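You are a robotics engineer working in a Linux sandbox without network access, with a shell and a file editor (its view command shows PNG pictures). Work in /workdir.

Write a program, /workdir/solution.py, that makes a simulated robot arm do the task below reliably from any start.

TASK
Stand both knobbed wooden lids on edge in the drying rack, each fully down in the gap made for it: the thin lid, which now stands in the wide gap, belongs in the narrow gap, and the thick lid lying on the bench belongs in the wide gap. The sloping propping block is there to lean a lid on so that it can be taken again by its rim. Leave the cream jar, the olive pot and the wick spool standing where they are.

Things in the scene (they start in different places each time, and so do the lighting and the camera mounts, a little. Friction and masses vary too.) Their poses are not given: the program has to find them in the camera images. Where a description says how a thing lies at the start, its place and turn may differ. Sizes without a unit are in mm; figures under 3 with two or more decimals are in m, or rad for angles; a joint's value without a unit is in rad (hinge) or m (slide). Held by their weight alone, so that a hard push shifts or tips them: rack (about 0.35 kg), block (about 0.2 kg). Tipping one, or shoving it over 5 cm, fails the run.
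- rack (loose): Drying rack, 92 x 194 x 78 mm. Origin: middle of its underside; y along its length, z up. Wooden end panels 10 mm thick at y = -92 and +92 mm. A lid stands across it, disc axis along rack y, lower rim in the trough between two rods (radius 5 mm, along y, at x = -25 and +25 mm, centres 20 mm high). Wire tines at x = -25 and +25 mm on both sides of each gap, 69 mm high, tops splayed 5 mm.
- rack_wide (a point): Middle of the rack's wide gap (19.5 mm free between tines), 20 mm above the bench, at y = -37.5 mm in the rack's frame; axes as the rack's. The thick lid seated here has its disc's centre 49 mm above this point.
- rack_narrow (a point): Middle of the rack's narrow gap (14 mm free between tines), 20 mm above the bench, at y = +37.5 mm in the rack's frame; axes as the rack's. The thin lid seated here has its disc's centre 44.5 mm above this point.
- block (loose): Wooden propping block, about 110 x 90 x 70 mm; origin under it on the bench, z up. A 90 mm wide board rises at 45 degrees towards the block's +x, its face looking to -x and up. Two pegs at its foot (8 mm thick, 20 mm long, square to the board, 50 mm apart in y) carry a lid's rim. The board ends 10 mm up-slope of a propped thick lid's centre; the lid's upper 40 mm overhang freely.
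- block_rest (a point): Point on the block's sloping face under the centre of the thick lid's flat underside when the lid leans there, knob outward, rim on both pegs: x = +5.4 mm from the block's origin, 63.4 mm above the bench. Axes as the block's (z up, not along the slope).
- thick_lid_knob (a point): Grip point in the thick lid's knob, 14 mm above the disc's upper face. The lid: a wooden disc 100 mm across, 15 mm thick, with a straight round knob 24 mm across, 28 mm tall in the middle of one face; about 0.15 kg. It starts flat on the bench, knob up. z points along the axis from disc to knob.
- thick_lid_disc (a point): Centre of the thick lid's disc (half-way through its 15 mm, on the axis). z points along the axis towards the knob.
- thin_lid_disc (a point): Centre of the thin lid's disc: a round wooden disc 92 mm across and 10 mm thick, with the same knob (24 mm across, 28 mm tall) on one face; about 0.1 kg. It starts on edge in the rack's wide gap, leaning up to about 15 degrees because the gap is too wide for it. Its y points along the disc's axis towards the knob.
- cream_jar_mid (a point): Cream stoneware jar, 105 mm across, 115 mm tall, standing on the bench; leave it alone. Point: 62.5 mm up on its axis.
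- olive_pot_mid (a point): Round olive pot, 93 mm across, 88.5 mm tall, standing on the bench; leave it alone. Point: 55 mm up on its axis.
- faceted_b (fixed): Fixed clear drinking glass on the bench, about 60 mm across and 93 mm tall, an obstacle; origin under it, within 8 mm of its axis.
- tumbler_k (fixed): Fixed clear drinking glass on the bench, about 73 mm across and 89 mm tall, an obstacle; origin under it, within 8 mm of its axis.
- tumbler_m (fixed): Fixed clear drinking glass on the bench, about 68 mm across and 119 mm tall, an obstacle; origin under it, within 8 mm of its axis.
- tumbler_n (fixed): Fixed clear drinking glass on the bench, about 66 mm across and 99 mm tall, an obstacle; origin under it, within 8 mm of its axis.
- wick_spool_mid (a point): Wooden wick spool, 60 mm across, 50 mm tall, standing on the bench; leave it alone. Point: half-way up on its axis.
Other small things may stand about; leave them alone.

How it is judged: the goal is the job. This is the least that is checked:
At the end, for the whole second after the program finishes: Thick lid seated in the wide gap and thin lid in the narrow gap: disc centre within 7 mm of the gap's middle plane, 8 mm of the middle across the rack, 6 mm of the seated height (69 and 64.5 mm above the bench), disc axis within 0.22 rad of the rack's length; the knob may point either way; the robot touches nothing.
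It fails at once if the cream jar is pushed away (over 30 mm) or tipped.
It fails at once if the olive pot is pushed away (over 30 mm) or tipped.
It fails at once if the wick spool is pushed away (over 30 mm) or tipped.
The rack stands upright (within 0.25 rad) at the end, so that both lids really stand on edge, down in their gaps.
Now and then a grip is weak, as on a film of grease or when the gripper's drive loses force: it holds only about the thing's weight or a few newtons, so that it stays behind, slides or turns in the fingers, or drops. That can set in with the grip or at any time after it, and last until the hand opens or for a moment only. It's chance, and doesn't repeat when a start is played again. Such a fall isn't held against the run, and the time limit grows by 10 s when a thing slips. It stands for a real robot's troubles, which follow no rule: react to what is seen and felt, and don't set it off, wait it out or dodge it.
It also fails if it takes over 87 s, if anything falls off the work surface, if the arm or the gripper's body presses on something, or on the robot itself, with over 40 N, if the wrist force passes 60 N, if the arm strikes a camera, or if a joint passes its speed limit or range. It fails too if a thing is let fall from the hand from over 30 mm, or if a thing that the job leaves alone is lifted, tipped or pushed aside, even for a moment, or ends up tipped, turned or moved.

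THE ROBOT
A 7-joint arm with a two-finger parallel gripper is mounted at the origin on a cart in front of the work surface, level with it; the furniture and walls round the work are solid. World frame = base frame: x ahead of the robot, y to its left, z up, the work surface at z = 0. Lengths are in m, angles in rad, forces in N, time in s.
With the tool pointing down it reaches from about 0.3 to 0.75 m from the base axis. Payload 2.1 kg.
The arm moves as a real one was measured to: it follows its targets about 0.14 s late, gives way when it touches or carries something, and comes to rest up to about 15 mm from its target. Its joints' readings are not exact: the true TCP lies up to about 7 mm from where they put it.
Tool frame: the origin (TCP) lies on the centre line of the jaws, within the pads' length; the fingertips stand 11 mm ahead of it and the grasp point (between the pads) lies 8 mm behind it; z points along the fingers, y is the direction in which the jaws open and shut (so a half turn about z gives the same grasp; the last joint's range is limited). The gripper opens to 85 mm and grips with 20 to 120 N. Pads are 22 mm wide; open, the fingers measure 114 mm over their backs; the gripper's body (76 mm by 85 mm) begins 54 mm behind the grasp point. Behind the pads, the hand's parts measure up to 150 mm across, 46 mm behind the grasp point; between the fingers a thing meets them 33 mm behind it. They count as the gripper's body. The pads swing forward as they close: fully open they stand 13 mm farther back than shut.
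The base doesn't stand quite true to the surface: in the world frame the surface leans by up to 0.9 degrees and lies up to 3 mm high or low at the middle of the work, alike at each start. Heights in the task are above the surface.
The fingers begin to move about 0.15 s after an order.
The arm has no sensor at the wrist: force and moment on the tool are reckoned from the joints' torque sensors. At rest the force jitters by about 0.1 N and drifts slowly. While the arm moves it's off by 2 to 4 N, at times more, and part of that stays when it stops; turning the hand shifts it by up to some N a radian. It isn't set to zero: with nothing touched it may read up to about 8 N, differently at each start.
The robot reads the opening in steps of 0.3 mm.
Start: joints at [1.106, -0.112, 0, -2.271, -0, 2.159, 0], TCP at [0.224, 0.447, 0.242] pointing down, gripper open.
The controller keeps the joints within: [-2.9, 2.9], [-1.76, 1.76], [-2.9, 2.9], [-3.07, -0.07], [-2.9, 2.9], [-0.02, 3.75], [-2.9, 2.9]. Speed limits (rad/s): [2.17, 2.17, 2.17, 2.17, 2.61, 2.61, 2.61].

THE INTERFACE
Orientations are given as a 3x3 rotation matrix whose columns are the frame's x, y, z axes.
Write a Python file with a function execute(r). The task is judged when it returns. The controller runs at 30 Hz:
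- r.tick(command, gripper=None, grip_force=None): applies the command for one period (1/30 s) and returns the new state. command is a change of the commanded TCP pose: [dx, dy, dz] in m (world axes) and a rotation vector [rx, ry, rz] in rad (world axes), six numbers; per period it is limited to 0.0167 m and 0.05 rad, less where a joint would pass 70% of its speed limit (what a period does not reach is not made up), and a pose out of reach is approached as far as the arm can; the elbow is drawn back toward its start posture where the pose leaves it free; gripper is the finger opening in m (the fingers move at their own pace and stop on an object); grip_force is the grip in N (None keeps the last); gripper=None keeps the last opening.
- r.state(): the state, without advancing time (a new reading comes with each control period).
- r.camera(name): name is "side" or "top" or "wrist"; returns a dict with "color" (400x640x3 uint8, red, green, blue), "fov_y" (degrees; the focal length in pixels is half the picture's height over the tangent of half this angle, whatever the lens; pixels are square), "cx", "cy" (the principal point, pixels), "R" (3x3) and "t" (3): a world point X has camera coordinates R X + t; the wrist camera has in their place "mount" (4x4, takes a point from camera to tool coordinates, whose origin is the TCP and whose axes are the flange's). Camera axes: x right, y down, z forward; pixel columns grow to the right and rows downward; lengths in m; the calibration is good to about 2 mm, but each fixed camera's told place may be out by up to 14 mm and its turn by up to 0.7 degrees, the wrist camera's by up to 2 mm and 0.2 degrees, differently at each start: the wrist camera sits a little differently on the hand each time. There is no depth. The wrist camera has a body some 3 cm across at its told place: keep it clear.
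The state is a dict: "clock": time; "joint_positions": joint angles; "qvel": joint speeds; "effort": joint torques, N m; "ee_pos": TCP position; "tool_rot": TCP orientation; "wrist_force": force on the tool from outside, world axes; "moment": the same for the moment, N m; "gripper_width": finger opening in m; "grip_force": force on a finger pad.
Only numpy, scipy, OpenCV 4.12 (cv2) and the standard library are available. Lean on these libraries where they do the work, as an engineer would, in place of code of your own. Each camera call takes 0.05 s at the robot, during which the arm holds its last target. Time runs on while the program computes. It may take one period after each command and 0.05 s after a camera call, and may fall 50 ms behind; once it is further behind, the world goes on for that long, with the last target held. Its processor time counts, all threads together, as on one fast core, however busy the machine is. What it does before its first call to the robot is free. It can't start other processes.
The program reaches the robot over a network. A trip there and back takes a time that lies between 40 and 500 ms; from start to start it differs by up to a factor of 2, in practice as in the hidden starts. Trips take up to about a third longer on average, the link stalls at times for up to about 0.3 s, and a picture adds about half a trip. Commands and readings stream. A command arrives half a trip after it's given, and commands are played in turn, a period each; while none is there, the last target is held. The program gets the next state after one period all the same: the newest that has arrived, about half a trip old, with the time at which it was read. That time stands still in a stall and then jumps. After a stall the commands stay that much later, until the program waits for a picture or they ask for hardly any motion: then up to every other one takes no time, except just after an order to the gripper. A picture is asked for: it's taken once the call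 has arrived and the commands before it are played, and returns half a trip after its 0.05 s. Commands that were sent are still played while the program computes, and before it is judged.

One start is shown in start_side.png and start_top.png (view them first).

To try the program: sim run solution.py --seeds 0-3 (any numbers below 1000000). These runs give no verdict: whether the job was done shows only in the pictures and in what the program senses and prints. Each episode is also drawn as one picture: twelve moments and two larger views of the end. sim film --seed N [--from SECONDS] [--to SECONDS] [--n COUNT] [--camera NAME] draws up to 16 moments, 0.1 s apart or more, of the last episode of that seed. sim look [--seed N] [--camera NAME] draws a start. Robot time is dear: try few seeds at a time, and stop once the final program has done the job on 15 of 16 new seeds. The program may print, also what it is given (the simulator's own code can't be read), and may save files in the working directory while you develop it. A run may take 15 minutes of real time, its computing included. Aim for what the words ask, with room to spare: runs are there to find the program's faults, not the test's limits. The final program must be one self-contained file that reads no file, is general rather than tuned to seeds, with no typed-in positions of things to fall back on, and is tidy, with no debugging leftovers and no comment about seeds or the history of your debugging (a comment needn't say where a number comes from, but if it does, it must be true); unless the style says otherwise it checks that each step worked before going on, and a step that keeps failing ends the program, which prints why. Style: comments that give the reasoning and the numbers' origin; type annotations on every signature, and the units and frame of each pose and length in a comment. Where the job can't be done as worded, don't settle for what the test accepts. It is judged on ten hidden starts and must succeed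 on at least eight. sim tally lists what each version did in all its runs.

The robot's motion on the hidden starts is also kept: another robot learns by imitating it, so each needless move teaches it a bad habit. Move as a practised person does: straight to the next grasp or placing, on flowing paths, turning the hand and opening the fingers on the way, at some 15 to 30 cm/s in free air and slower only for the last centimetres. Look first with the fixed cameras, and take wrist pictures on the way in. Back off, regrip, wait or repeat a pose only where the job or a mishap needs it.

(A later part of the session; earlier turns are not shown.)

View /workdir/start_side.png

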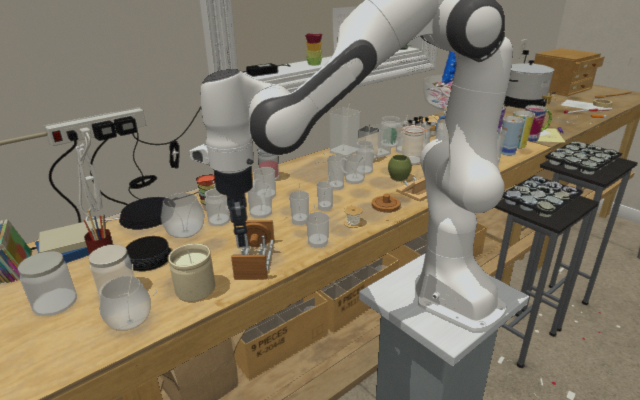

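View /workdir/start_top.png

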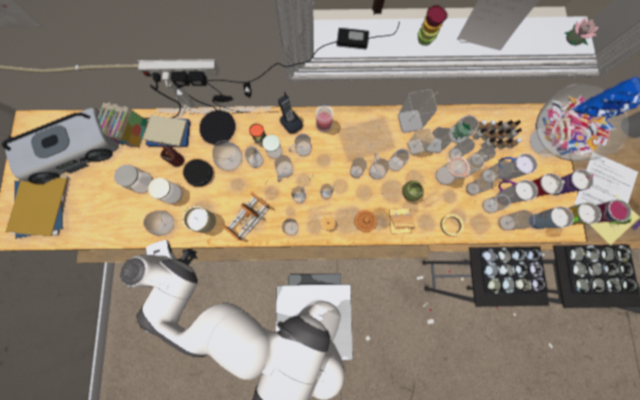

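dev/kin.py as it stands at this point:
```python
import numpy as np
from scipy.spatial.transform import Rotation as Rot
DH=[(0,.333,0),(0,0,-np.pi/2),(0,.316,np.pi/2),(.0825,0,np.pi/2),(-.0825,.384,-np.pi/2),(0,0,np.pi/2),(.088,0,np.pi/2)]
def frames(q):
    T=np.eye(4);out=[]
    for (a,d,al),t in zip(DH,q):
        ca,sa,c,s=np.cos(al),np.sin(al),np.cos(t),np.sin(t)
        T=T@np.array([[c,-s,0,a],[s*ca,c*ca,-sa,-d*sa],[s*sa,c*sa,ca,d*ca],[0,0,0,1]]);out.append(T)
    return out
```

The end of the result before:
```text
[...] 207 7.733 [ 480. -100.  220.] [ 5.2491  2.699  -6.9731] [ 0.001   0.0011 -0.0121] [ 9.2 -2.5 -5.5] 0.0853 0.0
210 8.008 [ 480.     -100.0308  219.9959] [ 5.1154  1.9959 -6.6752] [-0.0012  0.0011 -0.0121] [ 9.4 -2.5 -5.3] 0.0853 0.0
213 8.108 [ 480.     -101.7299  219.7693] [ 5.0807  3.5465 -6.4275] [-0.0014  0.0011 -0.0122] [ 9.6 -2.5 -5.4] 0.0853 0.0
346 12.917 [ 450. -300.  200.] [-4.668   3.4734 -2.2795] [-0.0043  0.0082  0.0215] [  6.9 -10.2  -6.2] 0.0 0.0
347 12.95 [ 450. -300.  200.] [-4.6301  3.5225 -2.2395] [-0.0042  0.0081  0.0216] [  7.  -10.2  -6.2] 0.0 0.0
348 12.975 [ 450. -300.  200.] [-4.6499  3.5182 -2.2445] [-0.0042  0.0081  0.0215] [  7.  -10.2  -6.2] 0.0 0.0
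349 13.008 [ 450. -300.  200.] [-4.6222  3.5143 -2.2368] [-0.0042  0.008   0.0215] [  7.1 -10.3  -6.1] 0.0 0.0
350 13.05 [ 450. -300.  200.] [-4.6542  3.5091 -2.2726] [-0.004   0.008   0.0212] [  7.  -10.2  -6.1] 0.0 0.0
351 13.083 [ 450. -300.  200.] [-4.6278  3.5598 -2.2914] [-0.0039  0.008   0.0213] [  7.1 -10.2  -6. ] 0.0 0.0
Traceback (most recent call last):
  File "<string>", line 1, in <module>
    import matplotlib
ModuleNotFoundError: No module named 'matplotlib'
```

```bash
cd /workdir; cat >> dev/kin.py <<'EOF'
def fk(q):
    F=frames(q);T=F[-1];p=T[:3,3]+.2694*T[:3,2]
    J=np.array([np.r_[np.cross(f[:3,2],p-f[:3,3]),f[:3,2]] for f in F]).T
    return p,T[:3,:3],J
Q0=np.array([1.106,-.112,0,-2.271,0,2.159,0])
def track(q,p,R,k):
    for it in range(3):
        a,B,J=fk(q);e=np.r_[p-a,Rot.from_matrix(R@B.T).as_rotvec()];P=np.linalg.pinv(J)
        q=q+P@e+(np.eye(7)-P@J)@(Q0-q)*(k if it==0 else 0)
    return q
EOF
cat > dev/v.py <<'EOF'
import pickle,glob,cv2,numpy as np,sys
sys.path.insert(0,'dev');from kin import *
np.set_printoptions(precision=4,suppress=True,linewidth=200)
log,pics=pickle.load(open(sorted(glob.glob('dev/survey_*.pkl'))[1],'rb'))
qm=np.array([s['joint_positions'] for p,R,s in log])
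for k in (0.02,.05,.1,.2,.5):
    q=qm[0].copy();Q=[]
    for p,R,s in log: q=track(q,p,R,k);Q.append(q)
    Q=np.array(Q);print(k,np.std(Q[:-6]-qm[6:],axis=0))
    if k==.1:QQ=Q
for i in range(6,len(log),5):print(i,((QQ[i-6]-QQ[i-7])*30).round(2),((QQ[i-6]-qm[i])*1e3).round(1))
EOF
python3 dev/v.py
```

```text
0.02 [0.2317 0.0357 0.235  0.0215 0.057  0.008  0.0343]
0.05 [0.2252 0.0352 0.2283 0.0215 0.0558 0.008  0.0334]
0.1 [0.2232 0.035  0.2263 0.0215 0.0554 0.008  0.0331]
0.2 [0.2224 0.0349 0.2254 0.0215 0.0552 0.008  0.0329]
0.5 [0.2219 0.0348 0.2249 0.0215 0.0551 0.008  0.0329]
6 [26.02 -5.94 25.07 -2.62 -2.47 -2.42 -4.59] [-0.   0.   0.1  0.  -0.  -0.   0. ]
11 [-0.03 -0.02 -0.03 -0.03 -0.    0.01  0.01] [-2.3 -1.5  1.3 -2.2 -0.3  0.6  1.1]
16 [-0.08 -0.05 -0.08 -0.08 -0.01  0.03  0.04] [-10.9  -7.9   4.3  -9.8  -1.6   3.8   5.6]
21 [-0.15 -0.08 -0.14 -0.12 -0.02  0.04  0.06] [-16.5 -19.2   3.6 -20.7  -4.8   9.6  14.3]
26 [-0.21 -0.07 -0.19 -0.12 -0.04  0.05  0.08] [-13.8 -31.8   2.6 -30.2 -10.2  13.5  22.3]
31 [-0.25 -0.03 -0.23 -0.09 -0.05  0.06  0.09] [-12.  -40.2  -2.8 -36.  -17.6  13.9  30.1]
36 [-0.26  0.03 -0.25 -0.02 -0.04  0.05  0.09] [ -3.2 -39.8  -6.4 -34.  -21.4  12.7  34.6]
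41 [-0.24  0.08 -0.23  0.04 -0.02  0.05  0.07] [  5.8 -29.8 -13.4 -26.3 -23.2  12.8  37.5]
46 [-0.19  0.11 -0.19  0.08 -0.    0.03  0.05] [ 17.2 -13.2 -22.3 -14.6 -24.1  13.   38.8]
51 [-0.13  0.1  -0.14  0.08  0.01  0.02  0.03] [ 30.1   3.3 -32.6  -1.  -23.2  11.5  37.6]
56 [-0.07  0.06 -0.07  0.05  0.01  0.01  0.02] [ 43.3  11.2 -43.9   9.4 -21.5   7.   34.8]
61 [-0.02  0.02 -0.02  0.01  0.    0.    0.  ] [ 52.1  11.4 -50.6  14.1 -20.5   3.2  32. ]
66 [ 0. -0. -0.  0. -0. -0.  0.] [ 57.9  10.1 -54.8  14.6 -20.5   1.9  30.2]
71 [ 0. -0. -0.  0. -0. -0.  0.] [ 66.4  10.1 -64.9  14.6 -20.5   1.9  28.5]
76 [ 0. -0. -0.  0. -0. -0.  0.] [ 75.8  10.1 -74.9  14.6 -20.5   1.8  28.3]
81 [ 0. -0. -0.  0. -0. -0.  0.] [ 93.9  10.1 -92.4  14.6 -20.5   1.9  28.2]
86 [-0.  0. -0.  0.  0.  0.  0.] [ 97.8  10.1 -96.1  14.6 -20.6   1.9  28.1]
91 [-0.05  0.05 -0.04  0.03  0.01  0.02  0.12] [ 103.6   12.7 -103.7   17.2  -19.6    1.2   26.1]
96 [-0.11  0.13 -0.1   0.09  0.04  0.04  0.29] [ 112.4   20.  -117.    24.1  -15.5   -0.3   26.2]
101 [-0.15  0.21 -0.15  0.15  0.07  0.05  0.41] [ 127.6   27.2 -136.3   30.2   -6.3   -1.4   27. ]
106 [-0.14  0.23 -0.16  0.18  0.09  0.04  0.4 ] [ 140.2   32.4 -150.5   34.7    7.7   -2.2   29.9]
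111 [-0.09  0.18 -0.12  0.15  0.08  0.02  0.28] [ 156.9   28.3 -162.    31.8   22.6   -3.3   21.9]
116 [-0.02  0.07 -0.05  0.06  0.04  0.    0.11] [ 170.7   21.5 -173.5   26.    30.    -2.9   14.4]
121 [ 0.01  0.   -0.01  0.    0.    0.    0.  ] [ 177.    14.9 -177.7   19.7   30.9   -2.8    6.3]
126 [ 0.01  0.   -0.01  0.    0.   -0.   -0.  ] [ 182.5   14.1 -184.5   18.3   30.9   -2.8    1.3]
131 [ 0.  0. -0.  0.  0. -0. -0.] [ 191.4   14.1 -194.8   18.    31.    -2.7   -0.7]
136 [ 0.  0. -0.  0.  0. -0. -0.] [ 209.3   14.1 -212.2   18.    31.    -2.7   -0.8]
141 [ 0.  0. -0.  0.  0. -0. -0.] [ 212.5   14.1 -215.2   17.9   31.    -2.7   -0.9]
146 [-0.02 -0.04 -0.02 -0.04 -0.02  0.01 -0.04] [ 216.8   11.3 -221.2   15.    29.9   -2.4   -3.5]
151 [-0.09 -0.14 -0.08 -0.15 -0.06  0.02 -0.14] [ 222.4   -4.9 -231.9   -2.2   22.7   -0.4  -18.7]
156 [-0.17 -0.24 -0.16 -0.24 -0.12  0.02 -0.26] [ 233.4  -36.8 -249.8  -31.6    6.9    2.5  -25.9]
161 [-0.26 -0.29 -0.23 -0.26 -0.16 -0.   -0.38] [ 239.9  -64.3 -261.6  -51.2  -17.5    3.7  -19.4]
166 [-0.31 -0.26 -0.28 -0.2  -0.18 -0.03 -0.47] [ 251.5  -70.8 -265.9  -51.1  -44.6    1.1    1.5]
171 [-0.31 -0.17 -0.3  -0.09 -0.15 -0.05 -0.51] [ 262.7  -67.4 -273.3  -41.9  -60.9   -5.3   14.2]
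176 [-0.26 -0.07 -0.28  0.01 -0.09 -0.05 -0.48] [ 277.5  -60.6 -284.5  -30.3  -70.4   -9.1   22.8]
181 [-0.17 -0.   -0.21  0.06 -0.03 -0.04 -0.37] [ 293.7  -55.8 -300.2  -21.2  -75.3  -12.2   25.4]
186 [-0.09  0.02 -0.12  0.05 -0.   -0.02 -0.21] [ 316.6  -51.9 -316.4  -12.   -76.9  -16.8   32.6]
191 [-0.03  0.01 -0.03  0.02  0.   -0.01 -0.06] [ 331.1  -49.9 -327.4   -7.2  -76.7  -19.    36. ]
196 [-0.  0.  0. -0.  0.  0. -0.] [ 342.5  -49.6 -337.9   -6.7  -76.6  -19.1   38.1]
201 [-0.  0.  0. -0.  0.  0. -0.] [ 356.7  -49.5 -355.3   -6.7  -76.5  -19.    38.1]
206 [-0.  0.  0. -0.  0.  0. -0.] [ 374.2  -49.5 -373.5   -6.7  -76.5  -18.8   38. ]
211 [-0.  0.  0. -0.  0.  0. -0.] [ 401.7  -49.5 -399.9   -6.7  -76.5  -18.5   39.1]
216 [-0.  0. -0.  0.  0.  0. -0.] [ 408.2  -49.5 -406.2   -6.6  -76.4  -18.4   39.8]
221 [-0.05  0.05 -0.08  0.03  0.03  0.02 -0.15] [ 419.1  -45.  -419.    -3.9  -74.1  -16.8   38.1]
226 [-0.12  0.17 -0.21  0.1   0.1   0.05 -0.39] [ 438.7  -25.4 -444.8    8.1  -62.5  -10.8   27.2]
231 [-0.18  0.3  -0.27  0.19  0.23  0.05 -0.6 ] [ 462.4    6.9 -471.7   26.3  -33.2   -3.1    6.8]
236 [-0.24  0.38 -0.2   0.25  0.34  0.03 -0.65] [ 479.8   33.4 -488.7   36.7   12.7   -2.2  -21.8]
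241 [-0.27  0.31 -0.04  0.22  0.28 -0.   -0.48] [ 481.2   49.2 -493.8   39.9   52.9   -4.2  -51.1]
246 [-0.18  0.12  0.07  0.09  0.11 -0.01 -0.18] [ 475.3   46.4 -487.5   32.9   73.5   -5.8  -63.1]
251 [-0.07 -0.    0.07  0.   -0.01  0.    0.  ] [ 470.7   35.7 -479.9   23.4   75.4   -6.1  -61.7]
256 [-0.04 -0.    0.04 -0.   -0.01  0.    0.  ] [ 474.7   33.4 -487.3   20.9   74.2   -6.   -60.8]
261 [-0.02 -0.    0.02 -0.   -0.    0.    0.  ] [ 482.8   32.9 -496.6   20.5   73.5   -6.   -60.3]
266 [-0.01 -0.    0.01 -0.   -0.    0.    0.  ] [ 508.4   32.7 -521.5   20.4   73.1   -6.   -60. ]
271 [-0.01 -0.    0.01 -0.   -0.    0.    0.  ] [ 512.4   32.7 -525.3   20.3   72.9   -6.   -59.9]
276 [-0.01 -0.   -0.02 -0.   -0.    0.    0.21] [ 520.4   32.5 -533.3   20.    72.6   -5.9  -47. ]
281 [-0.02 -0.   -0.08 -0.01  0.    0.    0.65] [ 533.9   31.9 -546.5   18.9   72.6   -5.7  -32.3]
286 [-0.03  0.   -0.13 -0.01  0.01  0.    0.99] [ 550.6   31.8 -564.8   17.3   73.8   -5.4  -19.2]
291 [-0.04  0.01 -0.13  0.    0.02 -0.    1.05] [ 568.4   33.  -587.    16.9   76.5   -5.4    6.8]
296 [-0.03  0.02 -0.1   0.01  0.02 -0.    0.8 ] [ 589.4   35.5 -606.4   17.8   80.4   -5.8   -1.6]
301 [-0.02  0.01 -0.04  0.01  0.01 -0.    0.37] [ 602.2   37.8 -617.8   18.8   83.3   -6.2   -6. ]
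306 [-0.    0.    0.    0.    0.   -0.    0.03] [ 610.    38.4 -621.1   19.2   84.    -6.3  -27.3]
311 [-0. -0.  0. -0. -0.  0.  0.] [ 618.1   38.3 -629.3   19.1   83.9   -6.3  -36.9]
316 [-0. -0.  0. -0. -0.  0.  0.] [ 627.1   38.3 -639.5   19.2   83.9   -6.3  -39.7]
321 [-0. -0.  0. -0. -0.  0.  0.] [ 637.3   38.3 -649.8   19.2   83.9   -6.3  -40.4]
326 [-0. -0.  0. -0. -0.  0.  0.] [ 652.2   38.3 -664.3   19.2   83.8   -6.3  -40.5]
331 [-0. -0.  0. -0. -0.  0.  0.] [ 657.5   38.3 -669.8   19.1   83.8   -6.3  -40.8]
336 [-0. -0.  0. -0. -0.  0.  0.] [ 664.9   38.3 -677.5   19.1   83.8   -6.3  -41. ]
341 [-0. -0.  0. -0. -0.  0.  0.] [ 673.9   38.2 -686.4   19.1   83.9   -6.3  -41.2]
346 [-0. -0.  0. -0. -0.  0.  0.] [ 681.4   38.2 -693.8   19.1   83.8   -6.3  -41.3]
351 [-0. -0.  0. -0. -0.  0.  0.] [ 688.4   38.2 -701.    19.2   83.8   -6.3  -41.5]
```

```bash
cd /workdir; sed -i 's/for k in (0.02,.05,.1,.2,.5)/for k in (0,.0002,.0005,.001,.002,.004)/; s/k==.1:/k==.0005:/; s/range(6,len(log),5)/range(6,len(log),8)/' dev/v.py; python3 dev/v.py
```

```text
0 [0.2545 0.0375 0.2583 0.0216 0.0607 0.0081 0.0366]
0.0002 [0.254  0.0374 0.2579 0.0216 0.0606 0.0081 0.0366]
0.0005 [0.2534 0.0374 0.2572 0.0216 0.0605 0.0081 0.0365]
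0.001 [0.2524 0.0373 0.2562 0.0216 0.0604 0.0081 0.0364]
0.002 [0.2504 0.0371 0.2541 0.0215 0.06   0.0081 0.0362]
0.004 [0.2469 0.0368 0.2505 0.0215 0.0595 0.0081 0.0358]
6 [23.68 -6.2  27.47 -2.63 -2.9  -2.39 -4.28] [-0.   0.   0.1  0.  -0.  -0.   0.1]
14 [-0.06 -0.04 -0.05 -0.06 -0.01  0.02  0.03] [-6.8 -4.7  2.1 -6.5 -0.9  2.1  3.4]
22 [-0.16 -0.08 -0.15 -0.12 -0.03  0.05  0.07] [-16.3 -21.8   2.9 -23.   -5.7  11.1  16.2]
30 [-0.24 -0.04 -0.23 -0.1  -0.05  0.06  0.09] [ -7.8 -39.2   1.1 -34.3 -16.2  12.9  27.8]
38 [-0.26  0.05 -0.24  0.   -0.04  0.05  0.08] [  1.  -36.9  -9.8 -31.5 -22.4  12.7  36.1]
46 [-0.19  0.11 -0.19  0.08 -0.    0.03  0.05] [ 18.1 -13.2 -23.1 -14.6 -24.3  13.   38.9]
54 [-0.09  0.08 -0.09  0.06  0.01  0.01  0.02] [ 38.3   9.2 -39.5   5.9 -22.2   8.9  36.1]
62 [-0.01  0.01 -0.01  0.01  0.    0.    0.  ] [ 52.7  11.1 -50.7  14.3 -20.5   2.8  31.6]
70 [ 0. -0. -0.  0. -0. -0.  0.] [ 63.7  10.1 -62.   14.6 -20.4   1.9  28.6]
78 [ 0. -0. -0.  0. -0. -0.  0.] [ 79.4  10.1 -78.4  14.6 -20.4   1.9  28.2]
86 [-0.  0. -0.  0.  0.  0.  0.] [ 96.8  10.1 -95.1  14.6 -20.5   1.9  28. ]
94 [-0.09  0.1  -0.08  0.06  0.02  0.03  0.22] [ 106.7   16.9 -109.4   21.2  -17.5    0.2   25.8]
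102 [-0.16  0.22 -0.15  0.16  0.07  0.05  0.42] [ 126.5   29.9 -137.8   32.3   -3.8   -1.2   30.5]
110 [-0.11  0.19 -0.11  0.16  0.09  0.02  0.31] [ 149.    29.1 -154.6   32.5   19.7   -3.2   23.4]
118 [-0.02  0.03 -0.02  0.03  0.02  0.    0.05] [ 165.4   18.2 -167.3   23.    30.2   -2.8   11.7]
126 [ 0.  0. -0.  0.  0. -0. -0.] [ 171.7   13.9 -173.7   18.3   30.1   -2.7    1.9]
134 [ 0.  0. -0.  0.  0. -0. -0.] [ 184.9   13.9 -188.1   18.    30.1   -2.7   -0.2]
142 [-0. -0. -0. -0. -0.  0. -0.] [ 201.5   13.9 -204.2   18.    30.1   -2.7   -0.2]
150 [-0.07 -0.12 -0.07 -0.12 -0.05  0.01 -0.11] [ 209.2   -0.5 -217.1    2.7   24.1   -0.9  -14. ]
158 [-0.2  -0.26 -0.2  -0.25 -0.13  0.01 -0.31] [ 227.4  -49.2 -245.   -40.9   -1.8    3.4  -23.3]
166 [-0.29 -0.26 -0.3  -0.2  -0.18 -0.03 -0.47] [ 246.5  -70.6 -261.   -51.1  -43.9    1.1    1.1]
174 [-0.27 -0.11 -0.31 -0.03 -0.12 -0.05 -0.5 ] [ 271.5  -63.3 -280.   -34.8  -67.4   -7.8   19.8]
182 [-0.15  0.01 -0.21  0.06 -0.02 -0.04 -0.34] [ 303.8  -55.  -306.2  -19.2  -76.7  -13.2   30.2]
190 [-0.03  0.01 -0.05  0.02  0.   -0.01 -0.09] [ 333.1  -50.6 -330.9   -7.8  -77.8  -18.8   35.2]
198 [-0.  0.  0. -0.  0.  0. -0.] [ 353.9  -50.1 -350.7   -6.7  -77.7  -19.2   38.9]
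206 [-0.  0.  0. -0.  0.  0. -0.] [ 379.7  -50.1 -378.8   -6.7  -77.7  -18.9   38.9]
214 [-0.  0.  0. -0.  0.  0. -0.] [ 410.5  -50.1 -408.5   -6.7  -77.6  -18.6   40.2]
222 [-0.06  0.07 -0.11  0.04  0.04  0.03 -0.19] [ 427.2  -43.1 -428.1   -2.5  -73.9  -16.1   37.7]
230 [-0.15  0.28 -0.28  0.18  0.2   0.06 -0.57] [ 464.8    0.  -474.    23.1  -41.7   -4.3   12.4]
238 [-0.2   0.38 -0.2   0.25  0.35  0.01 -0.62] [ 499.4   40.7 -508.5   38.2   30.1   -2.9  -33. ]
246 [-0.09  0.14 -0.03  0.09  0.13 -0.01 -0.2 ] [ 515.4   49.7 -528.2   32.9   79.3   -6.1  -67.4]
254 [-0. -0.  0. -0. -0.  0.  0.] [ 530.1   38.7 -541.6   21.6   83.9   -6.6  -67.7]
262 [-0. -0.  0. -0. -0.  0.  0.] [ 551.1   38.7 -566.2   20.7   83.7   -6.6  -67.7]
270 [-0. -0.  0. -0. -0.  0.  0.] [ 581.3   38.7 -595.6   20.5   83.8   -6.6  -67.7]
278 [-0.01 -0.   -0.05 -0.01  0.    0.    0.38] [ 597.    38.4 -610.7   19.8   83.4   -6.5  -48.8]
286 [-0.02  0.   -0.14 -0.01  0.01  0.    0.99] [ 623.7   38.4 -639.3   17.5   85.3   -6.   -27.4]
294 [-0.02  0.02 -0.13  0.01  0.03 -0.    0.93] [ 659.3   42.1 -677.1   17.6   91.8   -6.4  -17.4]
302 [-0.01  0.01 -0.04  0.    0.01 -0.    0.28] [ 683.8   46.7 -699.2   19.2   98.    -7.2  -25.8]
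310 [-0. -0.  0. -0. -0.  0.  0.] [ 695.3   47.1 -707.9   19.5   98.6   -7.2  -45.9]
318 [-0. -0.  0. -0. -0.  0.  0.] [ 710.8   47.1 -725.1   19.5   98.5   -7.2  -50.6]
326 [-0. -0.  0. -0. -0.  0.  0.] [ 731.6   47.1 -745.5   19.5   98.4   -7.2  -51. ]
334 [-0. -0.  0. -0. -0.  0.  0.] [ 741.2   47.  -755.6   19.4   98.4   -7.2  -51.4]
342 [-0. -0.  0. -0. -0.  0.  0.] [ 754.4   47.  -768.6   19.4   98.4   -7.2  -51.6]
350 [-0. -0.  0. -0. -0.  0.  0.] [ 765.6   47.  -779.8   19.4   98.2   -7.2  -51.9]
```

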